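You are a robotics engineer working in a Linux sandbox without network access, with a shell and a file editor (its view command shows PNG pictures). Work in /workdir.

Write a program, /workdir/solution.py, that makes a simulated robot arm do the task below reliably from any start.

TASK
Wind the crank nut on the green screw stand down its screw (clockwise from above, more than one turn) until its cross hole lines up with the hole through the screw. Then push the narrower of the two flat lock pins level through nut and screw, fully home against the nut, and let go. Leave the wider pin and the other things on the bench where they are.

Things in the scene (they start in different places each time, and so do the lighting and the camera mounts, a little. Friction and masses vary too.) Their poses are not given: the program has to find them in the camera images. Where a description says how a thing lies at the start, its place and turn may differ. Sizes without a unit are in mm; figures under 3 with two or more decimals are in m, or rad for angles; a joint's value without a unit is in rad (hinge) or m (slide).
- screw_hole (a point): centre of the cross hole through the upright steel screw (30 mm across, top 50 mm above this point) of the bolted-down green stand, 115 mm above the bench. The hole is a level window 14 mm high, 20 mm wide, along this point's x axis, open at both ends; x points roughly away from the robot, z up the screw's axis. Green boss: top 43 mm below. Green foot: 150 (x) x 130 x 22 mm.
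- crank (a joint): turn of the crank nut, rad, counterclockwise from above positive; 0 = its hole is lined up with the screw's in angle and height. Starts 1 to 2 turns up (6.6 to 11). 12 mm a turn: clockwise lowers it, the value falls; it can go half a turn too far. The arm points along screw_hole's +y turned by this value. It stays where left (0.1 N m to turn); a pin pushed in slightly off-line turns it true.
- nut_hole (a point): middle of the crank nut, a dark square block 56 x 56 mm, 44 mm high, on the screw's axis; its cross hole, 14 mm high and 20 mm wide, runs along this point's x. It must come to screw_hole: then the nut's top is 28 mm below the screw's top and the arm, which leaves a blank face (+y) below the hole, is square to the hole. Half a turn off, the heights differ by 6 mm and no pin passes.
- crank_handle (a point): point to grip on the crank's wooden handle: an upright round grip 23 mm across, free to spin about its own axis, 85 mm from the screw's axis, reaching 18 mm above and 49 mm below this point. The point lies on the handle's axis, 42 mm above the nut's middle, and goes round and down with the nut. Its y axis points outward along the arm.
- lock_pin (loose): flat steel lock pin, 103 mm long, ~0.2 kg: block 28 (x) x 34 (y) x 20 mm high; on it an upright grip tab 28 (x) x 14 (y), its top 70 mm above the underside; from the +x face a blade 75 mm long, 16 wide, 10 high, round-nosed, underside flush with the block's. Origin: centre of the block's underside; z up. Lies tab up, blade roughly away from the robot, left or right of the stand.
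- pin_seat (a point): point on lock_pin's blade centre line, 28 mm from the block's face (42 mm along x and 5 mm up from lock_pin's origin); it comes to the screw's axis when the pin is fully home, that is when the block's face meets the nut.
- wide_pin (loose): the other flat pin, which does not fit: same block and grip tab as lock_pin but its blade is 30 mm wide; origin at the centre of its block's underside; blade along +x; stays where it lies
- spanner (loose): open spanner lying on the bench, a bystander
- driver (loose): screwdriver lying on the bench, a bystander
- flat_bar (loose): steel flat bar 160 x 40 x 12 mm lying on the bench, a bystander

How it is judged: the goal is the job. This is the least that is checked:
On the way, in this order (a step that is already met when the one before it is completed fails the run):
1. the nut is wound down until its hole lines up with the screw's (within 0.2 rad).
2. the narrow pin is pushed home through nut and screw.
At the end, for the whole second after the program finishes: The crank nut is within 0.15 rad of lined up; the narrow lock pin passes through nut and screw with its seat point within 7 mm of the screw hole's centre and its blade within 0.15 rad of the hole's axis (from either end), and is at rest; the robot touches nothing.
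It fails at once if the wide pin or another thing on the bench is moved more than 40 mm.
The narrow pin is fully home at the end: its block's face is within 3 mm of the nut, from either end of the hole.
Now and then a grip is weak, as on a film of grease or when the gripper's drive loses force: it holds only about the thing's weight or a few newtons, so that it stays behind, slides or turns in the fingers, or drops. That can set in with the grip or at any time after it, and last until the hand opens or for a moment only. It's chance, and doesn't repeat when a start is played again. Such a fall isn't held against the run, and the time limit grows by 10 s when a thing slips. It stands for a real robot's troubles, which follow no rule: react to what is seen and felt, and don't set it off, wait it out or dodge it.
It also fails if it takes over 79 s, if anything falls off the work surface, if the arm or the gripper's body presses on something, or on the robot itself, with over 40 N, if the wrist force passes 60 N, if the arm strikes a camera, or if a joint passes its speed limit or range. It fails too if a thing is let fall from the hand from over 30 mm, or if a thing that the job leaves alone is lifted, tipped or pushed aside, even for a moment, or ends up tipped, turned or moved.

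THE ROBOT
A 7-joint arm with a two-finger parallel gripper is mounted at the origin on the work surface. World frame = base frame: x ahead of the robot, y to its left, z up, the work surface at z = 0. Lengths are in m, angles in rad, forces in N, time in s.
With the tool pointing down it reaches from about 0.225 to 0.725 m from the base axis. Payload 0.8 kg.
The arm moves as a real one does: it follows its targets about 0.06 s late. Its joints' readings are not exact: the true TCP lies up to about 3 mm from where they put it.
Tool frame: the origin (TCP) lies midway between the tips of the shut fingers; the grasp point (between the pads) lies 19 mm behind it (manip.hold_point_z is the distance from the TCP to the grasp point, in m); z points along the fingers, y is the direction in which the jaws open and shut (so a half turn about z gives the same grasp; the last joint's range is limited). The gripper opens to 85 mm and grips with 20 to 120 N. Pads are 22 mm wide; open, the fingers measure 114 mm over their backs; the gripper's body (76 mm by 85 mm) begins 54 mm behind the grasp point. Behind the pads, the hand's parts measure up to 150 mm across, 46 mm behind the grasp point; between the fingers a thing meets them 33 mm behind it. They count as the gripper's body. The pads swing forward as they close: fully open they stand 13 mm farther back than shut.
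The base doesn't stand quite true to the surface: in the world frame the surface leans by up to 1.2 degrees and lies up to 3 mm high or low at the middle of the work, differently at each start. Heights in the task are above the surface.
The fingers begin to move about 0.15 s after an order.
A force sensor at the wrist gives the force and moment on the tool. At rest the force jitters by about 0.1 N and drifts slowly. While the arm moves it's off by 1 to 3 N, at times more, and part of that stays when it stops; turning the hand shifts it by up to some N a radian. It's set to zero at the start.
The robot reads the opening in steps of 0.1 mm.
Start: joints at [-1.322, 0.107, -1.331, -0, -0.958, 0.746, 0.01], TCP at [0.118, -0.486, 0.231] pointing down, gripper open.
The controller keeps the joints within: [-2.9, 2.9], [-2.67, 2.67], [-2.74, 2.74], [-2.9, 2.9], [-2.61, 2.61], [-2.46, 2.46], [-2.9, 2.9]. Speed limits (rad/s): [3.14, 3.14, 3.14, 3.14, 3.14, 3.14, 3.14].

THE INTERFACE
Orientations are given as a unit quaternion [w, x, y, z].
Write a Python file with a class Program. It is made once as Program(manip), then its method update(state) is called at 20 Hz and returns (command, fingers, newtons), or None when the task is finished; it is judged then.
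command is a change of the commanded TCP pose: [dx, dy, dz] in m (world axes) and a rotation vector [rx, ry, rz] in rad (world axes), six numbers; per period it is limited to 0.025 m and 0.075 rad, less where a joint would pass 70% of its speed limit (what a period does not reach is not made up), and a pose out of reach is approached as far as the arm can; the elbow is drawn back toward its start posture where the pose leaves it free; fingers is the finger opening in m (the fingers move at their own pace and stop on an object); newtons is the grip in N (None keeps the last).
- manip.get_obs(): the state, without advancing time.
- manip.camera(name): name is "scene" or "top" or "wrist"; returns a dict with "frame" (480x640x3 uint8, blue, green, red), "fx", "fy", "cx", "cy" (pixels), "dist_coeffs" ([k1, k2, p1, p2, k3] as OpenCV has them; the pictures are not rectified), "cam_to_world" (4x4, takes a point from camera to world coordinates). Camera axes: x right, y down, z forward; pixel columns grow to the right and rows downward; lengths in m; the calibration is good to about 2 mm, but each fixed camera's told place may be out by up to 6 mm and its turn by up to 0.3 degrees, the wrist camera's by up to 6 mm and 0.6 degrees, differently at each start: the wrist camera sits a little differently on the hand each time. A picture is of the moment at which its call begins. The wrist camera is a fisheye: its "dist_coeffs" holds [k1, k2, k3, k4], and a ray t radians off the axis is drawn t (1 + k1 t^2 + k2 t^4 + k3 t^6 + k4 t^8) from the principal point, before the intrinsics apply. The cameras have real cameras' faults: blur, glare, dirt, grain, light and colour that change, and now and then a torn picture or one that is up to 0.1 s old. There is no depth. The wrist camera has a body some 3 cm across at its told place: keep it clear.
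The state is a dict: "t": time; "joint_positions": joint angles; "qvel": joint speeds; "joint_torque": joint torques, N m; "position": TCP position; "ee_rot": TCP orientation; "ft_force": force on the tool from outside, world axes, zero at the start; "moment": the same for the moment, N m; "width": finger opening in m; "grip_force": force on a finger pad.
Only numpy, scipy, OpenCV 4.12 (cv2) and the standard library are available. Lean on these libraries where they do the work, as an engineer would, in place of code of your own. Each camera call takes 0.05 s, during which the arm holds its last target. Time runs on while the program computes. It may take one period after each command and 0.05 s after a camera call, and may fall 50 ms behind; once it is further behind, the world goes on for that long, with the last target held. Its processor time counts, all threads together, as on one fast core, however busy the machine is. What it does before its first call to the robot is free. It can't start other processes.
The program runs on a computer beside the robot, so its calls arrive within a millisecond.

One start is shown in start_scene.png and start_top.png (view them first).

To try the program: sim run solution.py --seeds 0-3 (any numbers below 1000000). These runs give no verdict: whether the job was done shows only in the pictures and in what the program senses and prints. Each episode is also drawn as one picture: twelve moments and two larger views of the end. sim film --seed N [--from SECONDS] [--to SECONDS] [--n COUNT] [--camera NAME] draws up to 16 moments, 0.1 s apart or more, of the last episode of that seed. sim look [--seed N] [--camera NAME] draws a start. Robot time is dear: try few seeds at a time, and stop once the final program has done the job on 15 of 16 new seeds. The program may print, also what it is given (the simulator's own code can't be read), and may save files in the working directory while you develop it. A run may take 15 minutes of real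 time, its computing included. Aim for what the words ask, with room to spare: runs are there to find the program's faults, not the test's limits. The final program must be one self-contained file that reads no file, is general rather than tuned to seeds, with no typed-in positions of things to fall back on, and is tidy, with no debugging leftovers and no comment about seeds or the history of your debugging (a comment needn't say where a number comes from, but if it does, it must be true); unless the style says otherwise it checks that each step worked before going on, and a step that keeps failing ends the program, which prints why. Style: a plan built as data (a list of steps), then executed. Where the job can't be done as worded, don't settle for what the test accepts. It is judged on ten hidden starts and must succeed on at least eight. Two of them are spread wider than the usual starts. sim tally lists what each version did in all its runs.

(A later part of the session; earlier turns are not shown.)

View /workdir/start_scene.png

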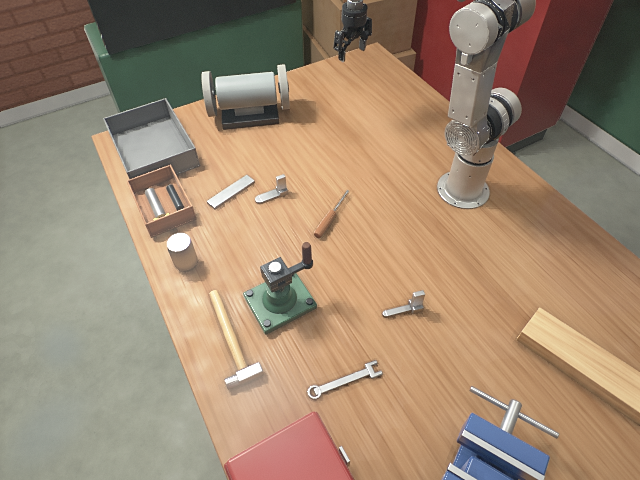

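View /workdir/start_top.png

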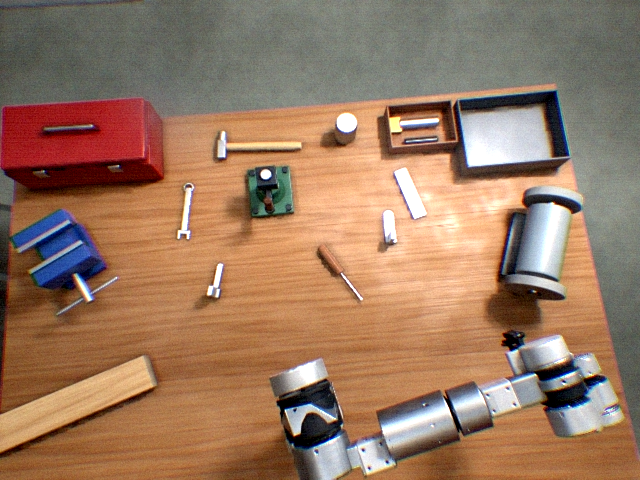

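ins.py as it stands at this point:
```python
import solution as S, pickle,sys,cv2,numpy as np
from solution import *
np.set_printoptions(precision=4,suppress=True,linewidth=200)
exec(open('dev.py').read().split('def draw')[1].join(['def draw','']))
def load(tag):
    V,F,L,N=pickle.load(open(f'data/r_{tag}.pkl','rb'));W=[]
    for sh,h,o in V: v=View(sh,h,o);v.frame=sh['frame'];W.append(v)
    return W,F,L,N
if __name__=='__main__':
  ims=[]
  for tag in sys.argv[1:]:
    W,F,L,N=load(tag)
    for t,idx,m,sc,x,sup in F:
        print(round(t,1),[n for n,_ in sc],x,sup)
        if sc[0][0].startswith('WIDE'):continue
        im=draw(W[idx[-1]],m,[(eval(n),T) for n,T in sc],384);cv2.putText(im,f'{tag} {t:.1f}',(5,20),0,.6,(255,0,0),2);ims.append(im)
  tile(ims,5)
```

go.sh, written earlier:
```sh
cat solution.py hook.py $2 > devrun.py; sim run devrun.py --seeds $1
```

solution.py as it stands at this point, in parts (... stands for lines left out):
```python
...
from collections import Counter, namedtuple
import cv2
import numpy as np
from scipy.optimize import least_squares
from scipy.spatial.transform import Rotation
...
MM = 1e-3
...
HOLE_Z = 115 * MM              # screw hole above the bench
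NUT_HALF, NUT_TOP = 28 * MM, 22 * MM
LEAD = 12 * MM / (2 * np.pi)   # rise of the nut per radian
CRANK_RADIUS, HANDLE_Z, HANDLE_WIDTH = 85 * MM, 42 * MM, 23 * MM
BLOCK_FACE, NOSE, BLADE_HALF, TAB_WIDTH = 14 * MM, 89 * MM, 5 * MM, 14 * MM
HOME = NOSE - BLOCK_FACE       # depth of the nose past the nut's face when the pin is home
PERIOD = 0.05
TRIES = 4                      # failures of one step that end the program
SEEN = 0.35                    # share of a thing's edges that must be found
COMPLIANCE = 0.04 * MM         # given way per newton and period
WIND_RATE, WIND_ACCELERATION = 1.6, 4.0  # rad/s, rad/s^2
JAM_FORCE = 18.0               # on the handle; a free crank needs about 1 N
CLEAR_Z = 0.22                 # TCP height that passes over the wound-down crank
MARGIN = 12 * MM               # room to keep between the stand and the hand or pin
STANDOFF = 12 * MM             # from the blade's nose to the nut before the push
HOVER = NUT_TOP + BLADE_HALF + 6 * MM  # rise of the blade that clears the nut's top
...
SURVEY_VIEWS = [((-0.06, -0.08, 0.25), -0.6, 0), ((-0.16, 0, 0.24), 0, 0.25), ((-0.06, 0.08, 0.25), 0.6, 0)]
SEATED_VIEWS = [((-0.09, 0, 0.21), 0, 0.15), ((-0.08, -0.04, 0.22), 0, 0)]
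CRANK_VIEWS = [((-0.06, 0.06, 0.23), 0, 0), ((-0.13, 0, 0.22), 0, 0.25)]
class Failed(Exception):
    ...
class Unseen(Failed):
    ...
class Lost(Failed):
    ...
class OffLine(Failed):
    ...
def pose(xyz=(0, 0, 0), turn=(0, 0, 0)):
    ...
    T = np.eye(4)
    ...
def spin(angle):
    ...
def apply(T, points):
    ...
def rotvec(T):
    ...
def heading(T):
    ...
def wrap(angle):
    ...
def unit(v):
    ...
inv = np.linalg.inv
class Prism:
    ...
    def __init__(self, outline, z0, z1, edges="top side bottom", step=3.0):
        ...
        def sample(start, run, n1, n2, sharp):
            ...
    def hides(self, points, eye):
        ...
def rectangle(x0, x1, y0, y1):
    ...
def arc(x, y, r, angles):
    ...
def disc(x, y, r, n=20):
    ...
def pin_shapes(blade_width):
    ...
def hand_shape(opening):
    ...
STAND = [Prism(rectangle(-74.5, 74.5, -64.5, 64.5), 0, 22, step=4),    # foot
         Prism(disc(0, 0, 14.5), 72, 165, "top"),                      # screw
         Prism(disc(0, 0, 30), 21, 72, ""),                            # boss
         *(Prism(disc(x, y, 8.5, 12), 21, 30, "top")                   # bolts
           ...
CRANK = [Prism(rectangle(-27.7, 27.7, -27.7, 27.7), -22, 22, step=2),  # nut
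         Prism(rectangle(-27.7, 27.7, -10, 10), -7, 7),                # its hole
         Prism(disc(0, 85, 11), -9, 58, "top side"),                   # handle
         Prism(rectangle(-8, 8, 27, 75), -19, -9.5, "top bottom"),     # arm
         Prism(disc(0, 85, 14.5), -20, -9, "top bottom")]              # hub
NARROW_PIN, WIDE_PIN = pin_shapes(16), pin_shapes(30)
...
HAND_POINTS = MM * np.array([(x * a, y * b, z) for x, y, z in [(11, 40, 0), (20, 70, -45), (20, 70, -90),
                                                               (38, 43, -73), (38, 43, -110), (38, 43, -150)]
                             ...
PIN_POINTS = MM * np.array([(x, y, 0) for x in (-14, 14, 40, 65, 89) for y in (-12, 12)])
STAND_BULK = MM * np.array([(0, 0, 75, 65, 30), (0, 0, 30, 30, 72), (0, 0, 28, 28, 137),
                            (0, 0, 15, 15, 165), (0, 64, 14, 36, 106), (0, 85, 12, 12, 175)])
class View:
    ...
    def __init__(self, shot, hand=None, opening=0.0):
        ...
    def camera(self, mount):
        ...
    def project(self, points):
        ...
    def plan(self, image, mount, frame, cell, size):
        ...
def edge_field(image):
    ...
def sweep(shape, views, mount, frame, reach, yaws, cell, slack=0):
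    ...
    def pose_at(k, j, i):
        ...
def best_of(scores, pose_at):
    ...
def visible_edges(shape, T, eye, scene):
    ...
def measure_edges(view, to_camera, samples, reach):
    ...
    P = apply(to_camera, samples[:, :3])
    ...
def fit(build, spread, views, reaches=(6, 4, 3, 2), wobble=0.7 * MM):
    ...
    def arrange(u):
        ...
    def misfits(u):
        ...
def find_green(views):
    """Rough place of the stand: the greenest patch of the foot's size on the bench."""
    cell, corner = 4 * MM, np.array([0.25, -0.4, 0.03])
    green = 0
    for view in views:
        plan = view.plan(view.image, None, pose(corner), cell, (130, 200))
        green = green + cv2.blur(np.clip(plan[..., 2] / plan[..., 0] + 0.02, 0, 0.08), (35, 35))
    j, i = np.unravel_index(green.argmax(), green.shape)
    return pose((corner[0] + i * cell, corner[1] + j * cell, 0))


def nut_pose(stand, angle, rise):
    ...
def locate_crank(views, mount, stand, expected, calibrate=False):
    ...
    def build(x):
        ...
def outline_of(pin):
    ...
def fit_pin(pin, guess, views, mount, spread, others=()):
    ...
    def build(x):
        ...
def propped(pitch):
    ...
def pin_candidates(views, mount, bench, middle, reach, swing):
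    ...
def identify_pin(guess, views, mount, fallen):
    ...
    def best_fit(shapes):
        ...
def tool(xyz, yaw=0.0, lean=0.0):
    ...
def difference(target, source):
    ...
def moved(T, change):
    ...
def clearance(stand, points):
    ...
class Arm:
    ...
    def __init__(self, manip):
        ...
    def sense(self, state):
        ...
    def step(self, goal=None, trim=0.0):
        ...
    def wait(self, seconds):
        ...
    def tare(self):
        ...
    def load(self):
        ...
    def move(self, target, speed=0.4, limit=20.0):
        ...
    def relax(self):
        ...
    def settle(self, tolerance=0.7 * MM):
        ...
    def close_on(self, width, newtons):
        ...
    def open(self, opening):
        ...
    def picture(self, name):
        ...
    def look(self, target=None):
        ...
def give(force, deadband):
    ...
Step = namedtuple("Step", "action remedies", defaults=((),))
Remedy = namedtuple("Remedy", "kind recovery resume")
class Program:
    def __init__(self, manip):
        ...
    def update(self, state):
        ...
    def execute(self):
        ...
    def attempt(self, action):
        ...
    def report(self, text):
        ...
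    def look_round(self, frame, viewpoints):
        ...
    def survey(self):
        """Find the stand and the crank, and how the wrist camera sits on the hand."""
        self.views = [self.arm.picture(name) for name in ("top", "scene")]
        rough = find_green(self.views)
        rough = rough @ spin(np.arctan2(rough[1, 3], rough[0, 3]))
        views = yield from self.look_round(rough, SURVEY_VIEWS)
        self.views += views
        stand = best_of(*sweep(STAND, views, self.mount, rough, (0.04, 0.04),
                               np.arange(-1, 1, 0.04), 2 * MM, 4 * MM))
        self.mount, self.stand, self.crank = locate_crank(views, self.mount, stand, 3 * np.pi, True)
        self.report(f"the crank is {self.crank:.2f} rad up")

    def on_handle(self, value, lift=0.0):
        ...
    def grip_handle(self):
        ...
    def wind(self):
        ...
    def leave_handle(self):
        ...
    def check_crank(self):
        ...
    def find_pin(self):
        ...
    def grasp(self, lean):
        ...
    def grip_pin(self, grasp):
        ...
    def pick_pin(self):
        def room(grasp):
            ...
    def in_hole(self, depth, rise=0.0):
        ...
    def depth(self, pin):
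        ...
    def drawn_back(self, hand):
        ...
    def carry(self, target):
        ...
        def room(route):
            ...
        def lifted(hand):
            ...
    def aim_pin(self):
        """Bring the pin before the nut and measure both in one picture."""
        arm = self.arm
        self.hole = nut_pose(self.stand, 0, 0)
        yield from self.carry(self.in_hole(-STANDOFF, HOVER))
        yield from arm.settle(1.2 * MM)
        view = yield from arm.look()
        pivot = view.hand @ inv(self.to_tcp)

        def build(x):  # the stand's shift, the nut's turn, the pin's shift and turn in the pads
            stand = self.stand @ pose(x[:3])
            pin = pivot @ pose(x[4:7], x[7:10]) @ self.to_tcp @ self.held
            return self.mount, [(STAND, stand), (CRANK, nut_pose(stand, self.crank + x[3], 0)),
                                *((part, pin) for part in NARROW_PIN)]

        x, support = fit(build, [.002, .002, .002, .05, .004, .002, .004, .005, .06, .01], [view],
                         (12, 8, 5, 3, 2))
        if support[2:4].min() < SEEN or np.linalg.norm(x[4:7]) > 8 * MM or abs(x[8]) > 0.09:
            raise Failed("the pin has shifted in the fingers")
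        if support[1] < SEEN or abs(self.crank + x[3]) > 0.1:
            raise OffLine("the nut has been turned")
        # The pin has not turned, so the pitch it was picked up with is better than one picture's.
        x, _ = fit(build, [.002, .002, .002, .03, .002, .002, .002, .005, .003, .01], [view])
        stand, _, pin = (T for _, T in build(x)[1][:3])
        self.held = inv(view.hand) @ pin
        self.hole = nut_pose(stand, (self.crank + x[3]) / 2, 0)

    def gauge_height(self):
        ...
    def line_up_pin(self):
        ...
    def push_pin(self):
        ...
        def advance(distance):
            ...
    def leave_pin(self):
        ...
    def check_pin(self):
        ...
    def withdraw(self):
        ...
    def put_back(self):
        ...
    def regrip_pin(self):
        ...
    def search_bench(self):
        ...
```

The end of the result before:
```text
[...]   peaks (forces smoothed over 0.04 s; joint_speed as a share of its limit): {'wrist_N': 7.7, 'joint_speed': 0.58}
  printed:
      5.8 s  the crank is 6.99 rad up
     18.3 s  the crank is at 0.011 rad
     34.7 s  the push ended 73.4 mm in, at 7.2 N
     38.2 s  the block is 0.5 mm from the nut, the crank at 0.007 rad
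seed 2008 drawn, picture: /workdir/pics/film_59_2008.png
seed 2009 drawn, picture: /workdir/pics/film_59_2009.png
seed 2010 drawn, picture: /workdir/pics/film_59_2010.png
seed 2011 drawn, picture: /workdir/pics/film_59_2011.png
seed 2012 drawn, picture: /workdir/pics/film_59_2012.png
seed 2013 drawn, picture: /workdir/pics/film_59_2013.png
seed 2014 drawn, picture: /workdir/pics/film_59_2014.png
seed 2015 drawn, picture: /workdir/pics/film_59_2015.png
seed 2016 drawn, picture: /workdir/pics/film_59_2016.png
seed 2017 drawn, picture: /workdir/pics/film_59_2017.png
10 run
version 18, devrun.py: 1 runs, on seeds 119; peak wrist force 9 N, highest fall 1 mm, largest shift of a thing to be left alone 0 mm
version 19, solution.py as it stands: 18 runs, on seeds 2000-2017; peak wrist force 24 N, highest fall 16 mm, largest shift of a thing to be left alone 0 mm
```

```bash
cd /workdir; cat > xs.py <<'E'

_P2=Program
class Program(_P2):
    def execute(s):
        yield from s.attempt(s.survey)
        s.report('giving')
E
sh go.sh 2008 xs.py | tee o.txt; tag=$(grep tag o.txt | awk '{print $2}'); python3 - <<E
from ins import *
W,F,L,N=load('$tag');t,idx,m,sc,x,sup=F[0];print(x,sup)
tile([cv2.resize(v.frame,(640,480)) for v in W[2:5]]+[cv2.resize(draw(v,m,[(eval(n),T) for n,T in sc],640),(640,480)) for v in W[2:5]],3)
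E
sim film --seed 2014 --from 27 --to 37 --n 12 --camera wrist
python3 -c "
import cv2,numpy as np,glob
f=[glob.glob(f'pics/film_*_{s}.png')[0] for s in range(2000,2018)]
t=[]
for s,p in zip(range(2000,2018),f):
    a=cv2.resize(cv2.imread(p)[675+110:675+270,210:370],(320,320),interpolation=cv2.INTER_CUBIC);cv2.putText(a,str(s),(5,20),0,.7,(255,0,0),2);t.append(a)
cv2.imwrite('b.png',np.vstack([np.hstack(t[i:i+6]) for i in (0,6,12)]))"
```

View /workdir/a.png

View /workdir/b.png

View /workdir/pics/part_5_2014.png

```text
seed 2008: ran (8.35 s, 0.55 s of it while the program computed)
  peaks (forces smoothed over 0.04 s; joint_speed as a share of its limit): {'wrist_N': 1.64, 'joint_speed': 0.53}
  printed:
      6.3 s  survey failed: the stand and its crank cannot be made out
    tag 4485
      6.3 s  giving
seed 2008 drawn, picture: /workdir/pics/film_60_2008.png
1 run
[ 0.0008  0.0087 -0.0014 -0.0248  0.0047  0.0155 -0.048   0.0023 -0.0031 -0.0012 -0.0023  0.0052 -0.0087 -0.0004] [0.2296 0.2578]
picture: /workdir/pics/part_5_2014.png
```

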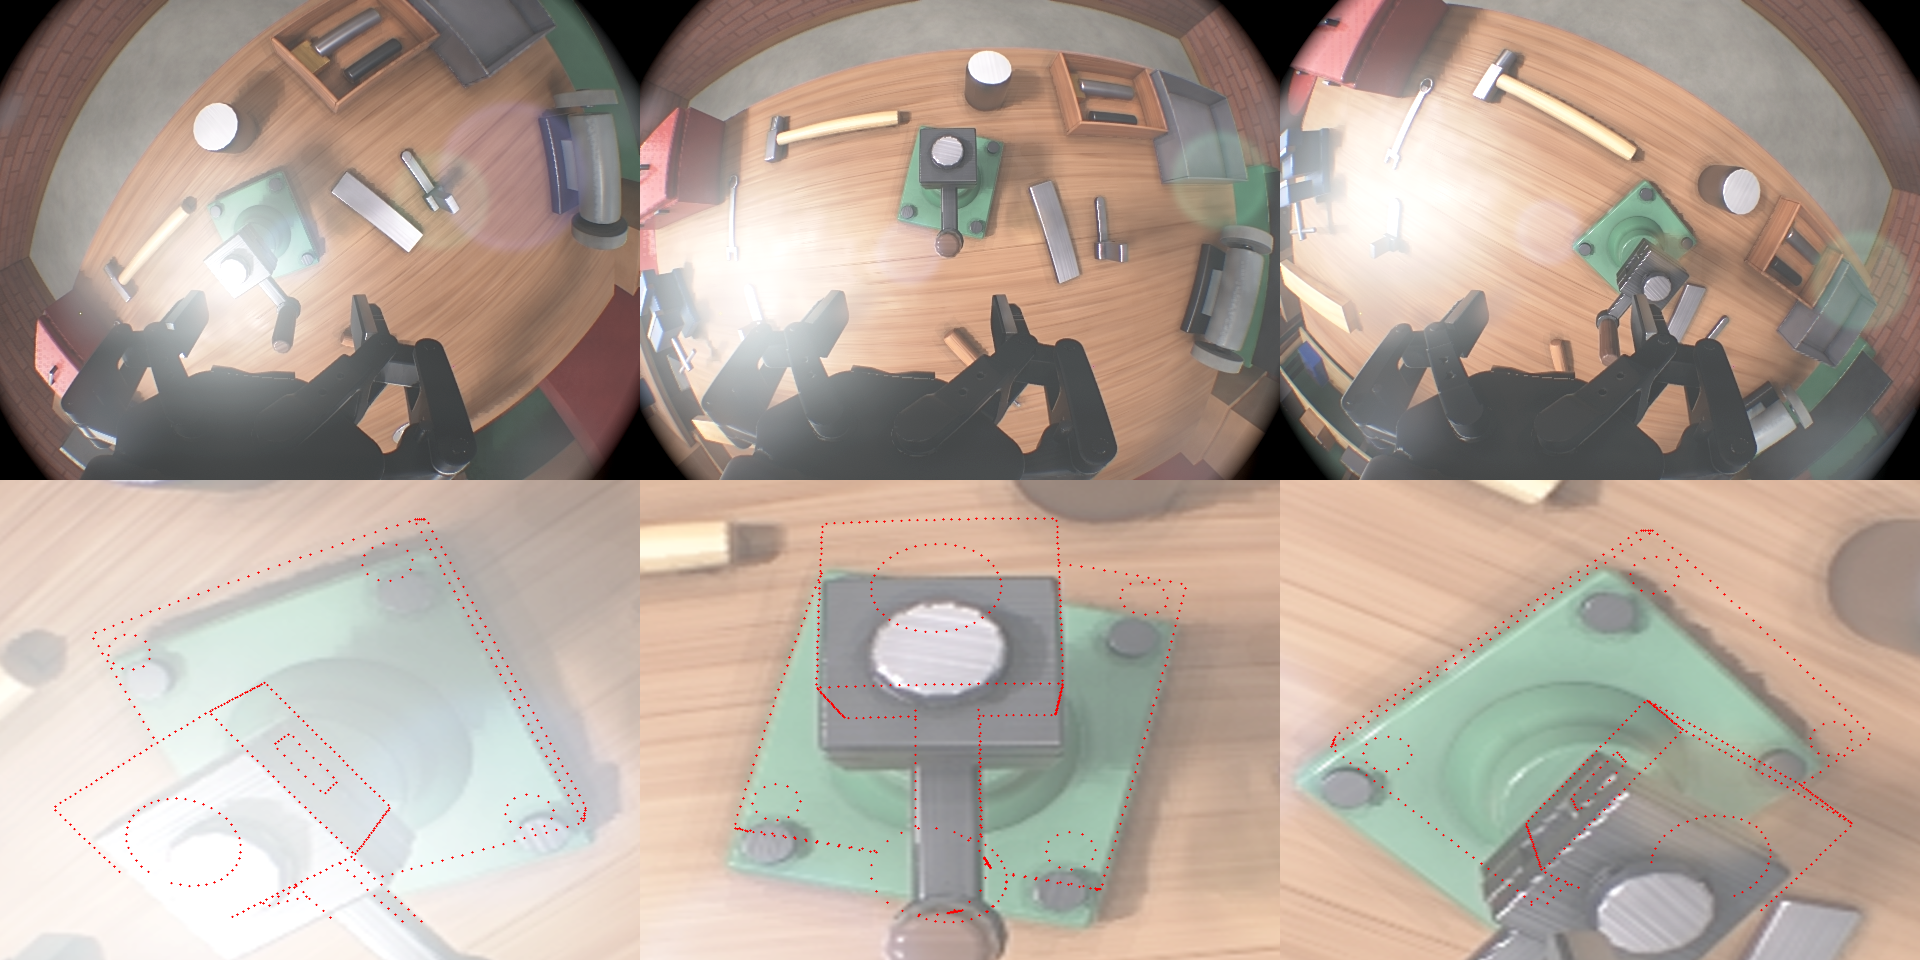

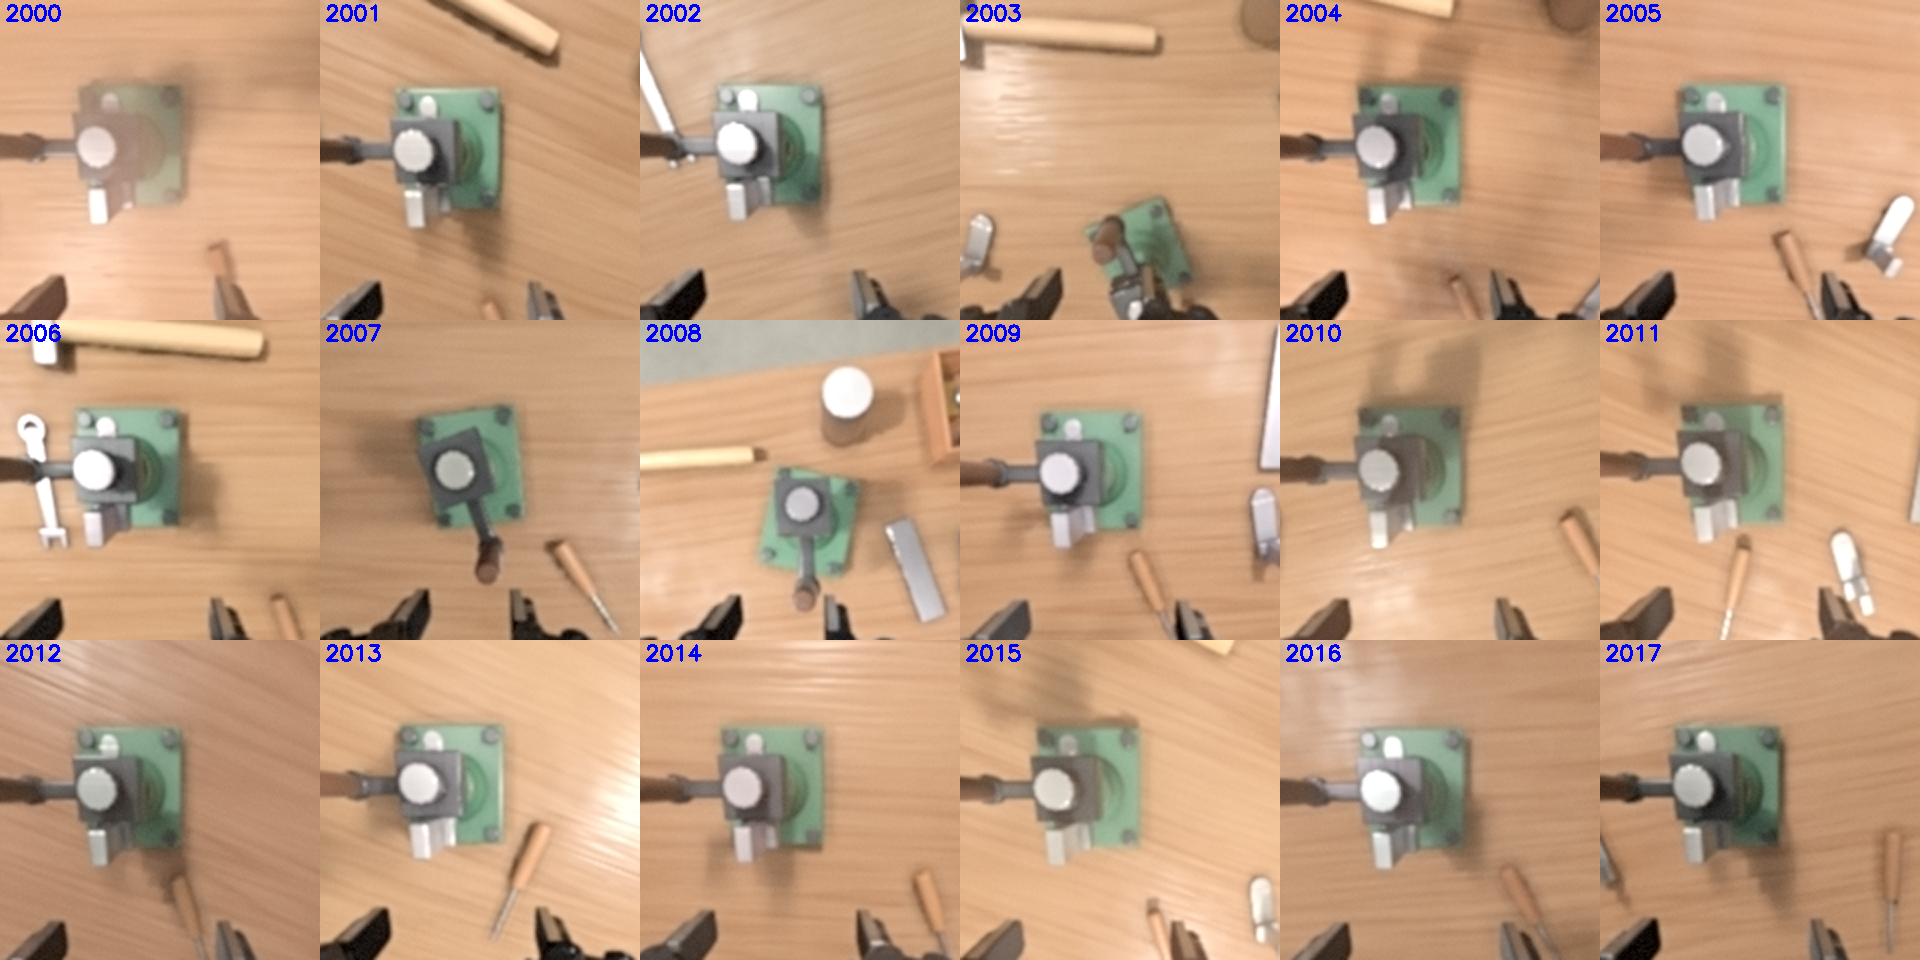

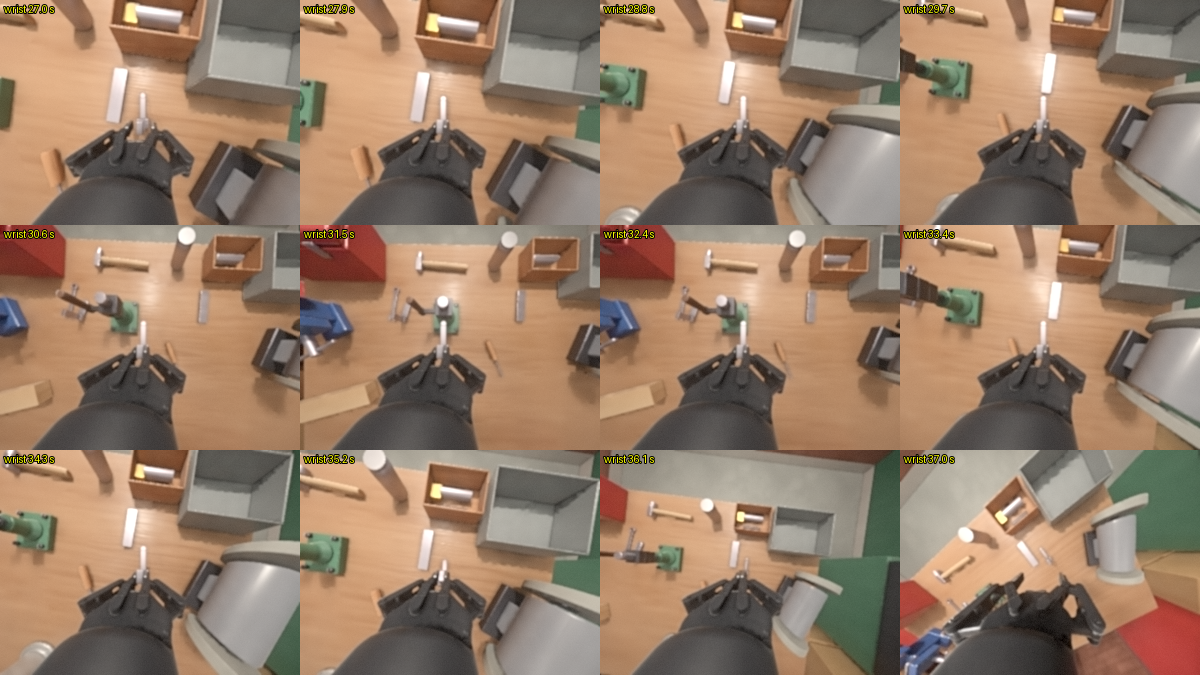

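```bash
cd /workdir; cat > t6.py <<'E'
from ins import *
import glob,time
ims=[]
for f in sorted(glob.glob('data/r_*.pkl')):
    tag=f[7:11];W,F,L,N=load(tag);true=F[0][3][0][1]
    r=find_green(W[:2]);t=time.time()
    r2=r@spin(np.arctan2(r[1,3],r[0,3]))
    print(tag,true[:2,3],((r-true)[:2,3]*1e3).round(),F[0][5])
    if tag=='4485':
        for v in W[:2]:
            p=v.plan(v.image,None,pose((.25,-.4,.03)),.004,(160,200));ims+=[cv2.resize(v.frame,(640,480)),cv2.cvtColor(cv2.resize(np.clip(p[...,2]/p[...,0]*1200+128,0,255).astype('uint8'),(640,480)),cv2.COLOR_GRAY2BGR)]
tile(ims,2)
E
python3 t6.py; echo > e.py; cat > xa.py <<'E'
E
sh go.sh 2014 | tee o.txt | grep -v ' done$';  python3 ins.py $(grep tag o.txt | awk '{print $2}') | grep "'CRANK', 'NARROW" | cut -c 90-;  python3 t6.py >/dev/null
```

View /workdir/a.png

```text
0400 [ 0.5388 -0.1174] [-5.  5.] [0.6903 0.7248]
0926 [ 0.6256 -0.0759] [-4. 16.] [0.7444 0.6779]
1888 [0.5055 0.0043] [-3.  8.] [0.748  0.7569]
2977 [0.518  0.0995] [ 0. 12.] [0.799  0.7313]
3033 [0.5104 0.0158] [-4.  0.] [0.7567 0.7413]
3145 [ 0.5018 -0.0072] [0. 3.] [0.7565 0.7448]
3512 [0.5117 0.123 ] [-6.  9.] [0.7744 0.7647]
3806 [ 0.5803 -0.0626] [-2.  7.] [0.7655 0.7162]
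3928 [0.551  0.1219] [-5.  6.] [0.6539 0.6204]
4485 [ 0.7154 -0.1016] [35. 10.] [0.2296 0.2578]
6256 [ 0.6099 -0.1239] [-8. 12.] [0.7727 0.7945]
6898 [ 0.5094 -0.0174] [-3.  9.] [0.7825 0.7387]
6977 [ 0.5277 -0.093 ] [ 2. 13.] [0.7064 0.6575]
7535 [ 0.6597 -0.0805] [-2.  9.] [0.7414 0.7248]
8021 [0.4885 0.0331] [1. 3.] [0.6918 0.7486]
8206 [ 0.6874 -0.0524] [-1.  8.] [0.7275 0.7805]
8689 [ 0.627  -0.0613] [-1. 13.] [0.7582 0.7029]
9347 [0.5419 0.042 ] [ 0. 14.] [0.769  0.7139]
9585 [0.5855 0.0775] [0. 6.] [0.6735 0.7232]
9887 [ 0.527  -0.0969] [-1. 13.] [0.6841 0.6349]
9941 [0.5481 0.0279] [-6.  8.] [0.7279 0.7605]
seed 2014: ran (45.14 s, 3.04 s of it while the program computed)
  peaks (forces smoothed over 0.04 s; joint_speed as a share of its limit): {'wrist_N': 9.01, 'joint_speed': 0.43}
  printed:
      5.8 s  the crank is 10.08 rad up
    tag 5575
     20.6 s  the crank is at 0.011 rad
     38.9 s  the push ended 73.7 mm in, at 8.2 N
     42.4 s  the block is 0.3 mm from the nut, the crank at 0.014 rad
seed 2014 drawn, picture: /workdir/pics/film_61_2014.png
1 run
'] [ 0.0004  0.0002  0.0011  0.0046 -0.0009 -0.0001 -0.0002  0.0012  0.0228 -0.0002] [0.6748 0.5134 0.454  0.5943 0.4447 0.387 ]
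'] [ 0.0004  0.0003  0.001   0.0045  0.0003  0.0001 -0.001   0.0017  0.0005 -0.0016] [0.677  0.5189 0.5062 0.5964 0.5056 0.3452]
```

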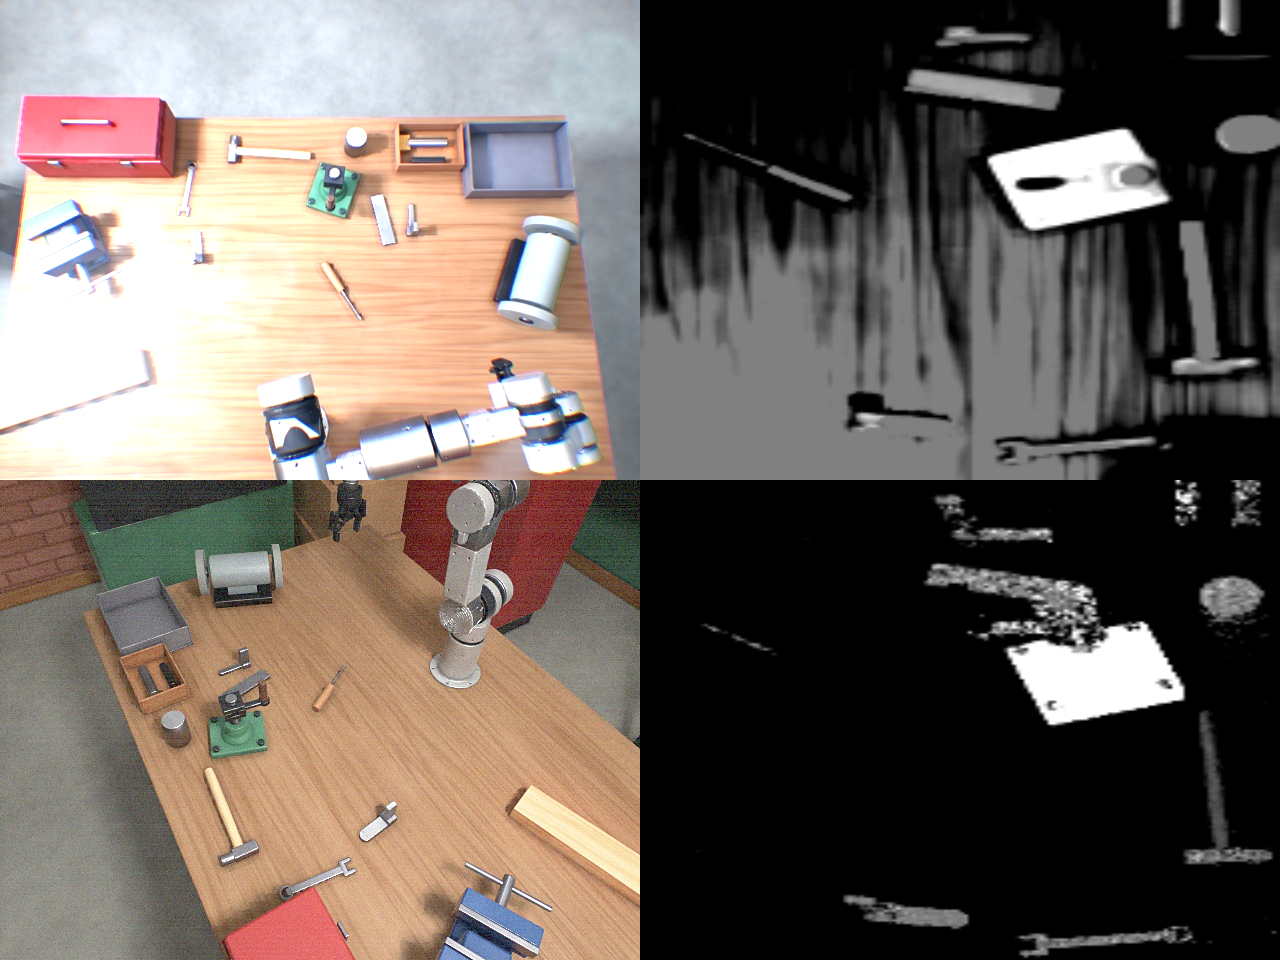

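```bash
cd /workdir; python3 - <<'E'
s=open('solution.py').read()
def rep(a,b):
    global s
    assert s.count(a)==1,a
    s=s.replace(a,b)
rep('''cell, (130, 200))
        green = green + cv2.blur(np.clip(plan[..., 2] / plan[..., 0] + 0.02, 0, 0.08), (35, 35))
''','''cell, (145, 200))
        tint = np.clip(plan[..., 2] / plan[..., 0], 0, 0.06)
        green = green + cv2.blur(tint, (35, 35), borderType=cv2.BORDER_CONSTANT)
''')
rep('rough, (0.04, 0.04)','rough, (0.05, 0.05)')
rep('support[2:4].min() < SEEN or','support[3] < SEEN or')
open('solution.py','w').write(s)
E
python3 t6.py | cut -c1-40; python3 - <<'E'
from ins import *
W,F,L,N=load('4485');r=find_green(W[:2]);r=r@spin(np.arctan2(r[1,3],r[0,3]))
st=best_of(*sweep(STAND,W[2:5],np.eye(4),r,(.05,.05),np.arange(-1,1,.04),.002,.004));m,st,c=locate_crank(W[2:5],np.eye(4),st,3*np.pi,True);print(r[:2,3],st[:2,3],c)
E
sim run solution.py --seeds 112 | grep -v ' done$'; sim run solution.py --seeds 3000-3015 | grep -v ' done$\|drawn\|printed\|not lined up'; sim tally | tail -1
```

```text
0400 [ 0.5388 -0.1174] [-5.  5.] [0.6903
0926 [ 0.6256 -0.0759] [-4. 16.] [0.7444
1888 [0.5055 0.0043] [-3.  8.] [0.748  0
2977 [0.518  0.0995] [ 0. 12.] [0.799  0
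3033 [0.5104 0.0158] [-4.  0.] [0.7567 0
3145 [ 0.5018 -0.0072] [0. 7.] [0.7565 0
3512 [0.5117 0.123 ] [-6.  9.] [0.7744 0
3806 [ 0.5803 -0.0626] [-2.  7.] [0.7655
3928 [0.551  0.1219] [-5.  6.] [0.6539 0
4485 [ 0.7154 -0.1016] [-21.  10.] [0.22
5575 [0.5555 0.0734] [-5. -1.] [0.6909 0
6256 [ 0.6099 -0.1239] [-8. 12.] [0.7727
6898 [ 0.5094 -0.0174] [-3.  9.] [0.7825
6977 [ 0.5277 -0.093 ] [ 2. 13.] [0.7064
7535 [ 0.6597 -0.0805] [-2.  9.] [0.7414
8021 [0.4885 0.0331] [1. 7.] [0.6918 0.7
8206 [ 0.6874 -0.0524] [-1.  8.] [0.7275
8689 [ 0.627  -0.0613] [-1. 13.] [0.7582
9347 [0.5419 0.042 ] [ 0. 14.] [0.769  0
9585 [0.5855 0.0775] [0. 6.] [0.6735 0.7
9887 [ 0.527  -0.0969] [-1. 13.] [0.6841
9941 [0.5481 0.0279] [-6. 12.] [0.7279 0
[ 0.694 -0.092] [ 0.6988 -0.1024] 8.098104410759609
seed 112: ran (41.58 s, 3.38 s of it while the program computed)
  peaks (forces smoothed over 0.04 s; joint_speed as a share of its limit): {'wrist_N': 8.3, 'joint_speed': 0.46}
  printed:
      6.2 s  the crank is 8.32 rad up
     19.3 s  the crank is at -0.011 rad
     34.8 s  the push ended 73.9 mm in, at 7.7 N
     38.3 s  the block is 0.3 mm from the nut, the crank at -0.014 rad
seed 112 drawn, picture: /workdir/pics/film_62_112.png
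1 run
seed 3000: ran (36.19 s, 1.49 s of it while the program computed)
  peaks (forces smoothed over 0.04 s; joint_speed as a share of its limit): {'wrist_N': 25.62, 'joint_speed': 0.53}
      6.2 s  the crank is 7.92 rad up
     11.6 s  wind failed: the crank is jammed: it does not turn under 18 N
     14.8 s  the crank is at 7.951 rad
     19.1 s  wind failed: the crank is jammed: it does not turn under 18 N
     22.2 s  the crank is at 7.973 rad
     26.5 s  wind failed: the crank is jammed: it does not turn under 18 N
     29.6 s  the crank is at 7.988 rad
     33.9 s  wind failed: the crank is jammed: it does not turn under 18 N
     34.9 s  giving up: wind keeps failing: the crank is jammed: it does not turn under 18 N
seed 3001: ran (40.48 s, 2.98 s of it while the program computed)
  peaks (forces smoothed over 0.04 s; joint_speed as a share of its limit): {'wrist_N': 8.06, 'joint_speed': 0.7}
      6.0 s  the crank is 6.89 rad up
     18.3 s  the crank is at 0.009 rad
     34.2 s  the push ended 74.6 mm in, at 7.1 N
     37.7 s  the block is 0.3 mm from the nut, the crank at 0.012 rad
seed 3002: ran (43.84 s, 3.49 s of it while the program computed)
  peaks (forces smoothed over 0.04 s; joint_speed as a share of its limit): {'wrist_N': 8.16, 'joint_speed': 0.46}
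      5.7 s  the crank is 8.89 rad up
     20.3 s  the crank is at -0.011 rad
     37.6 s  the push ended 74.1 mm in, at 8.0 N
     41.0 s  the block is 0.7 mm from the nut, the crank at -0.017 rad
seed 3003: ran (40.83 s, 3.27 s of it while the program computed)
  peaks (forces smoothed over 0.04 s; joint_speed as a share of its limit): {'wrist_N': 9.15, 'joint_speed': 0.51}
      5.7 s  the crank is 8.49 rad up
     18.8 s  the crank is at -0.006 rad
     33.9 s  the push ended 74.2 mm in, at 8.5 N
     37.7 s  the block is 0.5 mm from the nut, the crank at -0.005 rad
seed 3004: ran (41.43 s, 3.08 s of it while the program computed)
  peaks (forces smoothed over 0.04 s; joint_speed as a share of its limit): {'wrist_N': 8.2, 'joint_speed': 0.53}
      5.7 s  the crank is 9.01 rad up
     19.6 s  the crank is at -0.008 rad
     35.1 s  the push ended 74.1 mm in, at 7.9 N
     38.6 s  the block is 0.4 mm from the nut, the crank at -0.009 rad
seed 3005: ran (43.37 s, 3.32 s of it while the program computed)
  peaks (forces smoothed over 0.04 s; joint_speed as a share of its limit): {'wrist_N': 8.42, 'joint_speed': 0.55}
      6.0 s  the crank is 8.79 rad up
     19.6 s  the crank is at -0.001 rad
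     36.9 s  the push ended 75.4 mm in, at 7.6 N
     40.4 s  the block is 0.3 mm from the nut, the crank at -0.008 rad
seed 3006: ran (40.9 s, 2.75 s of it while the program computed)
  peaks (forces smoothed over 0.04 s; joint_speed as a share of its limit): {'wrist_N': 8.73, 'joint_speed': 0.46}
      5.5 s  the crank is 6.79 rad up
     17.6 s  the crank is at 0.006 rad
     34.8 s  the push ended 75.0 mm in, at 8.2 N
     38.3 s  the block is 0.0 mm from the nut, the crank at 0.005 rad
seed 3007: ran (40.74 s, 2.89 s of it while the program computed)
  peaks (forces smoothed over 0.04 s; joint_speed as a share of its limit): {'wrist_N': 8.48, 'joint_speed': 0.49}
      5.8 s  the crank is 8.23 rad up
     18.8 s  the crank is at 0.002 rad
     34.5 s  the push ended 74.3 mm in, at 8.2 N
     38.1 s  the block is 1.3 mm from the nut, the crank at 0.002 rad
seed 3008: ran (39.84 s, 2.79 s of it while the program computed)
  peaks (forces smoothed over 0.04 s; joint_speed as a share of its limit): {'wrist_N': 7.45, 'joint_speed': 0.47}
      6.0 s  the crank is 6.89 rad up
     18.6 s  the crank is at -0.000 rad
     33.7 s  the push ended 74.4 mm in, at 7.2 N
     37.3 s  the block is 0.6 mm from the nut, the crank at 0.001 rad
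seed 3009: ran (41.88 s, 2.58 s of it while the program computed)
  peaks (forces smoothed over 0.04 s; joint_speed as a share of its limit): {'wrist_N': 8.27, 'joint_speed': 0.48}
      5.8 s  the crank is 10.51 rad up
     19.9 s  the crank is at -0.000 rad
     35.5 s  the push ended 74.8 mm in, at 7.8 N
     39.2 s  the block is 0.1 mm from the nut, the crank at -0.000 rad
seed 3010: ran (43.08 s, 2.98 s of it while the program computed)
  peaks (forces smoothed over 0.04 s; joint_speed as a share of its limit): {'wrist_N': 8.59, 'joint_speed': 0.52}
      6.4 s  the crank is 9.26 rad up
     20.5 s  the crank is at -0.008 rad
     36.9 s  the push ended 74.0 mm in, at 7.6 N
     40.4 s  the block is 0.0 mm from the nut, the crank at -0.008 rad
seed 3011: ran (37.77 s, 2.12 s of it while the program computed)
  peaks (forces smoothed over 0.04 s; joint_speed as a share of its limit): {'wrist_N': 27.88, 'joint_speed': 0.61}
      6.2 s  the crank is 10.91 rad up
     11.8 s  wind failed: the crank is jammed: it does not turn under 18 N
     15.1 s  the crank is at 10.916 rad
     20.0 s  wind failed: the crank is jammed: it does not turn under 18 N
     23.3 s  the crank is at 10.917 rad
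     27.5 s  wind failed: the crank is jammed: it does not turn under 18 N
     30.7 s  the crank is at 10.918 rad
     35.5 s  wind failed: the crank is jammed: it does not turn under 18 N
     36.5 s  giving up: wind keeps failing: the crank is jammed: it does not turn under 18 N
seed 3012: ran (50.31 s, 4.11 s of it while the program computed)
  peaks (forces smoothed over 0.04 s; joint_speed as a share of its limit): {'wrist_N': 9.79, 'joint_speed': 0.5}
      6.0 s  the crank is 9.87 rad up
     20.6 s  the crank is at -0.000 rad
     35.7 s  the push ended 76.3 mm in, at 7.9 N
     39.4 s  the block is 2.7 mm from the nut, the crank at 0.001 rad
     39.4 s  check_pin failed: the pin is not home
     44.3 s  the push ended 75.0 mm in, at 8.4 N
     47.8 s  the block is 0.1 mm from the nut, the crank at 0.000 rad
seed 3013: ran (58.13 s, 3.73 s of it while the program computed)
  peaks (forces smoothed over 0.04 s; joint_speed as a share of its limit): {'wrist_N': 11.48, 'joint_speed': 0.44}
      5.2 s  the crank is 9.24 rad up
     19.5 s  the crank is at 0.009 rad
     30.9 s  aim_pin failed: the pin has shifted in the fingers
     51.8 s  the push ended 75.1 mm in, at 8.5 N
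     55.3 s  the block is 0.5 mm from the nut, the crank at 0.006 rad
seed 3014: ran (38.61 s, 2.96 s of it while the program computed)
  peaks (forces smoothed over 0.04 s; joint_speed as a share of its limit): {'wrist_N': 7.71, 'joint_speed': 0.48}
      5.0 s  the crank is 7.45 rad up
     17.9 s  the crank is at -0.003 rad
     32.4 s  the push ended 75.4 mm in, at 7.2 N
     35.9 s  the block is -0.2 mm from the nut, the crank at -0.001 rad
seed 3015: ran (50.33 s, 4.08 s of it while the program computed)
  peaks (forces smoothed over 0.04 s; joint_speed as a share of its limit): {'wrist_N': 9.22, 'joint_speed': 0.46}
      5.7 s  the crank is 7.35 rad up
     18.2 s  the crank is at 0.003 rad
     34.8 s  the push ended 74.4 mm in, at 8.3 N
     38.5 s  the block is 2.0 mm from the nut, the crank at 0.001 rad
     38.5 s  check_pin failed: the pin is not home
     43.4 s  the push ended 74.7 mm in, at 7.4 N
     47.7 s  the block is 0.2 mm from the nut, the crank at 0.002 rad
16 run
version 22, solution.py as it stands: 17 runs, on seeds 112,3000-3015; peak wrist force 28 N, highest fall 12 mm, largest shift of a thing to be left alone 0 mm
```

```bash
cd /workdir && ls pics | grep -E '30[01][0-9]' ; sim tally | tail -15; python3 - <<'E'
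import cv2,glob,numpy as np,os
ims=[]
for s in range(3000,3016):
    f=sorted(glob.glob(f'pics/film_*_{s}.png'),key=os.path.getmtime)
    if not f: print('none',s); continue
    im=cv2.imread(f[-1]); c=cv2.resize(im[675+90:675+290,190:390],(400,400),interpolation=cv2.INTER_CUBIC)
    cv2.putText(c,str(s),(5,25),0,0.8,(0,255,255),2); ims.append(c)
while len(ims)%4: ims.append(np.zeros_like(ims[0]))
cv2.imwrite('ends3000.png',np.vstack([np.hstack(ims[i:i+4]) for i in range(0,len(ims),4)]))
E
```

View /workdir/ends3000.png

```text
film_78_3000.png
film_78_3001.png
film_78_3002.png
film_78_3003.png
film_78_3004.png
film_78_3005.png
film_78_3006.png
film_78_3007.png
film_78_3008.png
film_78_3009.png
film_78_3010.png
film_78_3011.png
film_78_3012.png
film_78_3013.png
film_78_3014.png
film_78_3015.png
versions 1-10: 24 runs
version 11, devrun.py: 6 runs, on seeds 100-102,118-119,127; peak wrist force 30 N, highest fall 2 mm, largest shift of a thing to be left alone 0 mm
version 12, devrun.py: 2 runs, on seeds 100,127; peak wrist force 28 N, highest fall 0 mm, largest shift of a thing to be left alone 0 mm
version 13, devrun.py: 2 runs, on seeds 100,127; peak wrist force 36 N, highest fall 0 mm, largest shift of a thing to be left alone 0 mm
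version 14, devrun.py: 1 runs, on seeds 102; peak wrist force 9 N, highest fall 1 mm, largest shift of a thing to be left alone 0 mm
version 15, devrun.py: 2 runs, on seeds 12-13; peak wrist force 8 N, highest fall 171 mm, largest shift of a thing to be left alone 0 mm
version 16, devrun.py: 2 runs, on seeds 12-13; peak wrist force 8 N, highest fall 95 mm, largest shift of a thing to be left alone 73 mm
version 17, devrun.py: 1 runs, on seeds 15; peak wrist force 9 N, highest fall 112 mm, largest shift of a thing to be left alone 22 mm
version 18, devrun.py: 1 runs, on seeds 119; peak wrist force 9 N, highest fall 1 mm, largest shift of a thing to be left alone 0 mm
version 19, solution.py: 18 runs, on seeds 2000-2017; peak wrist force 24 N, highest fall 16 mm, largest shift of a thing to be left alone 0 mm
version 20, devrun.py: 1 runs, on seeds 2008; peak wrist force 2 N, highest fall 0 mm, largest shift of a thing to be left alone 0 mm
version 21, devrun.py: 1 runs, on seeds 2014; peak wrist force 9 N, highest fall 1 mm, largest shift of a thing to be left alone 0 mm
version 22, solution.py as it stands: 17 runs, on seeds 112,3000-3015; peak wrist force 28 N, highest fall 12 mm, largest shift of a thing to be left alone 0 mm
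```

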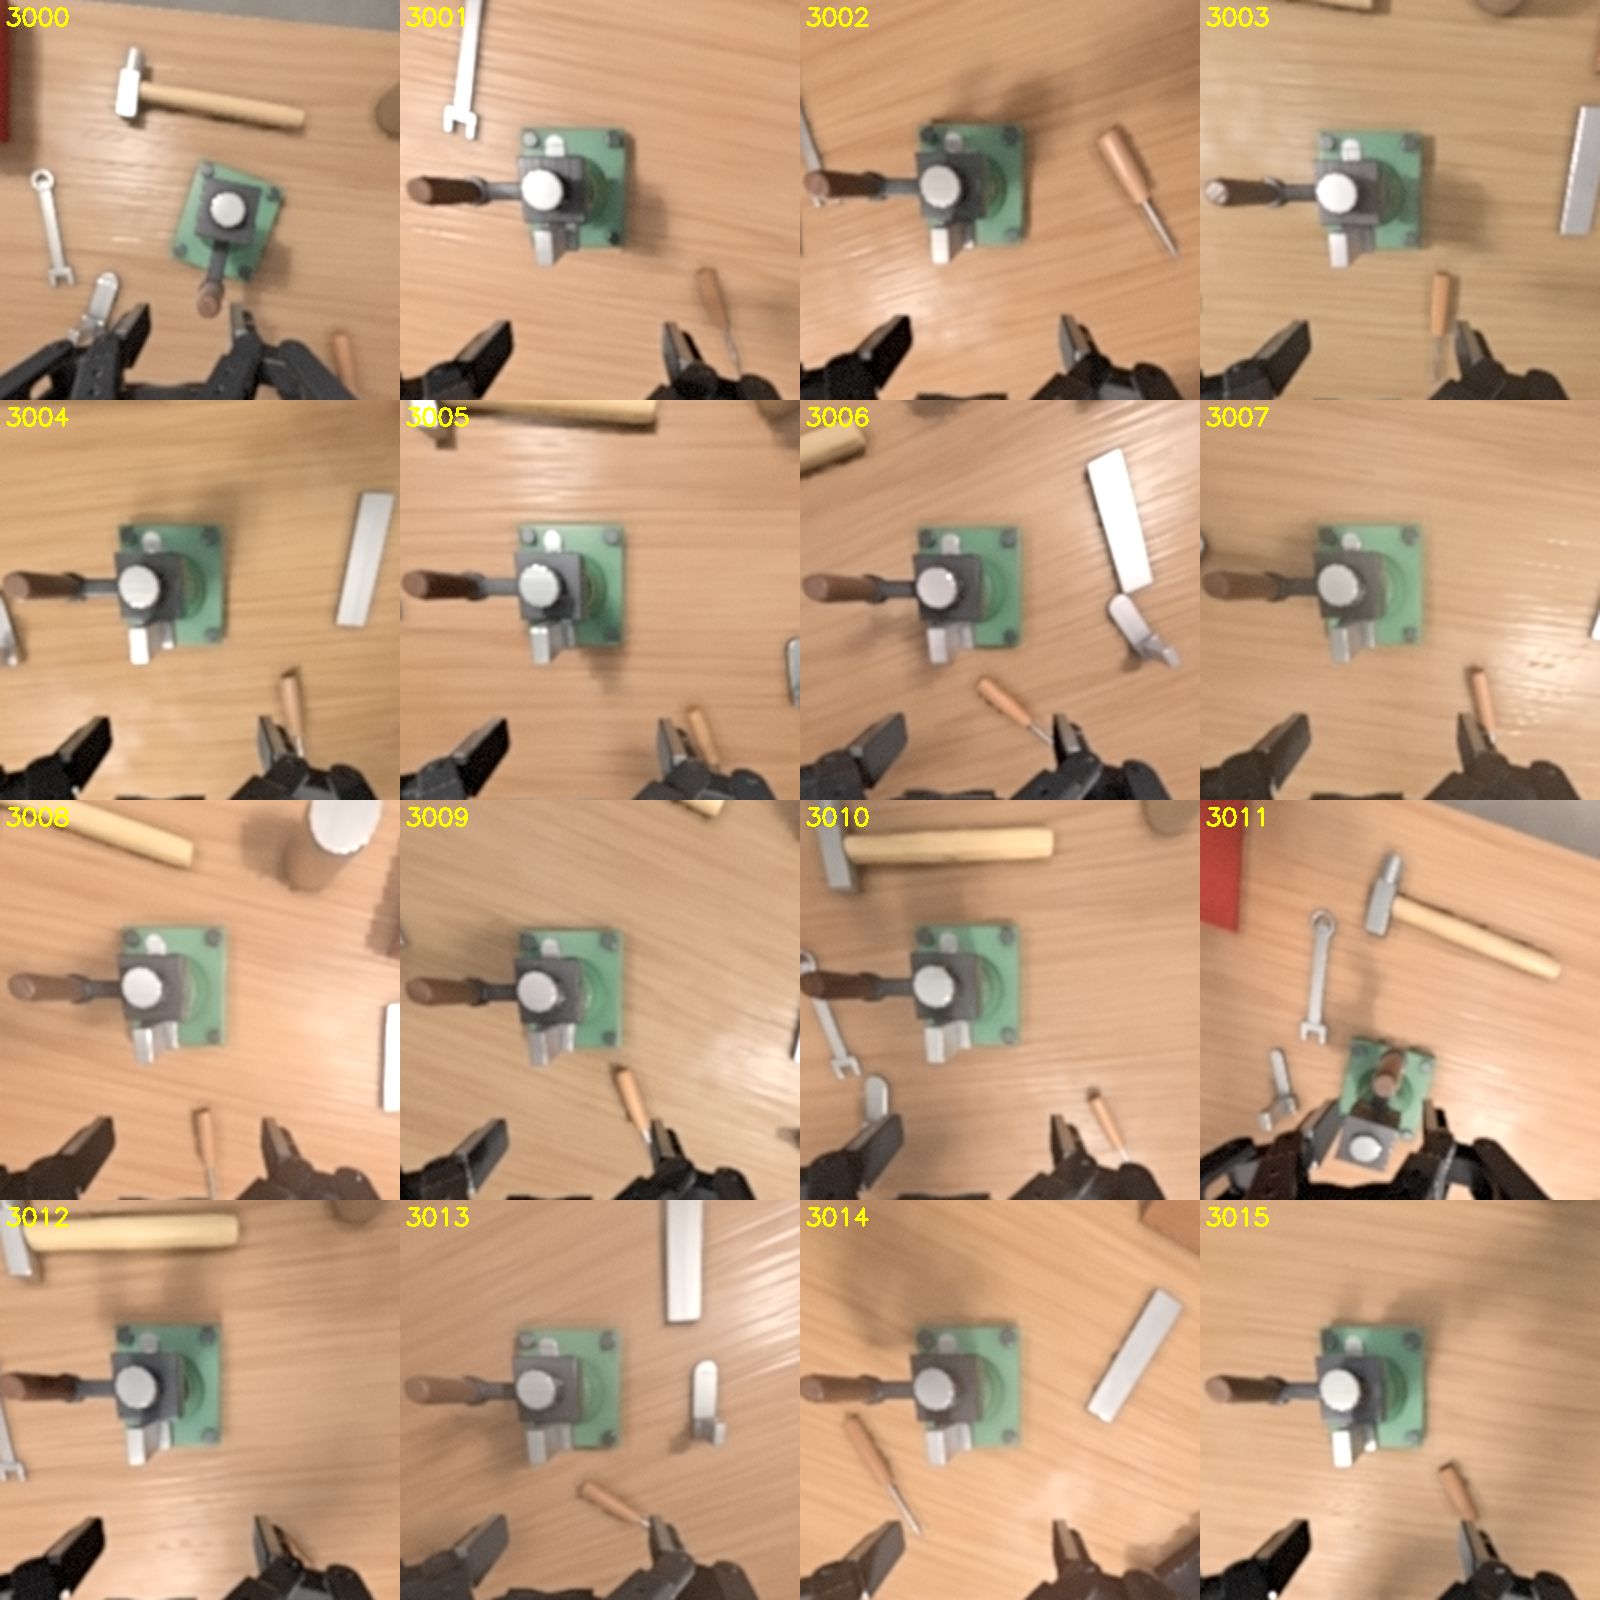

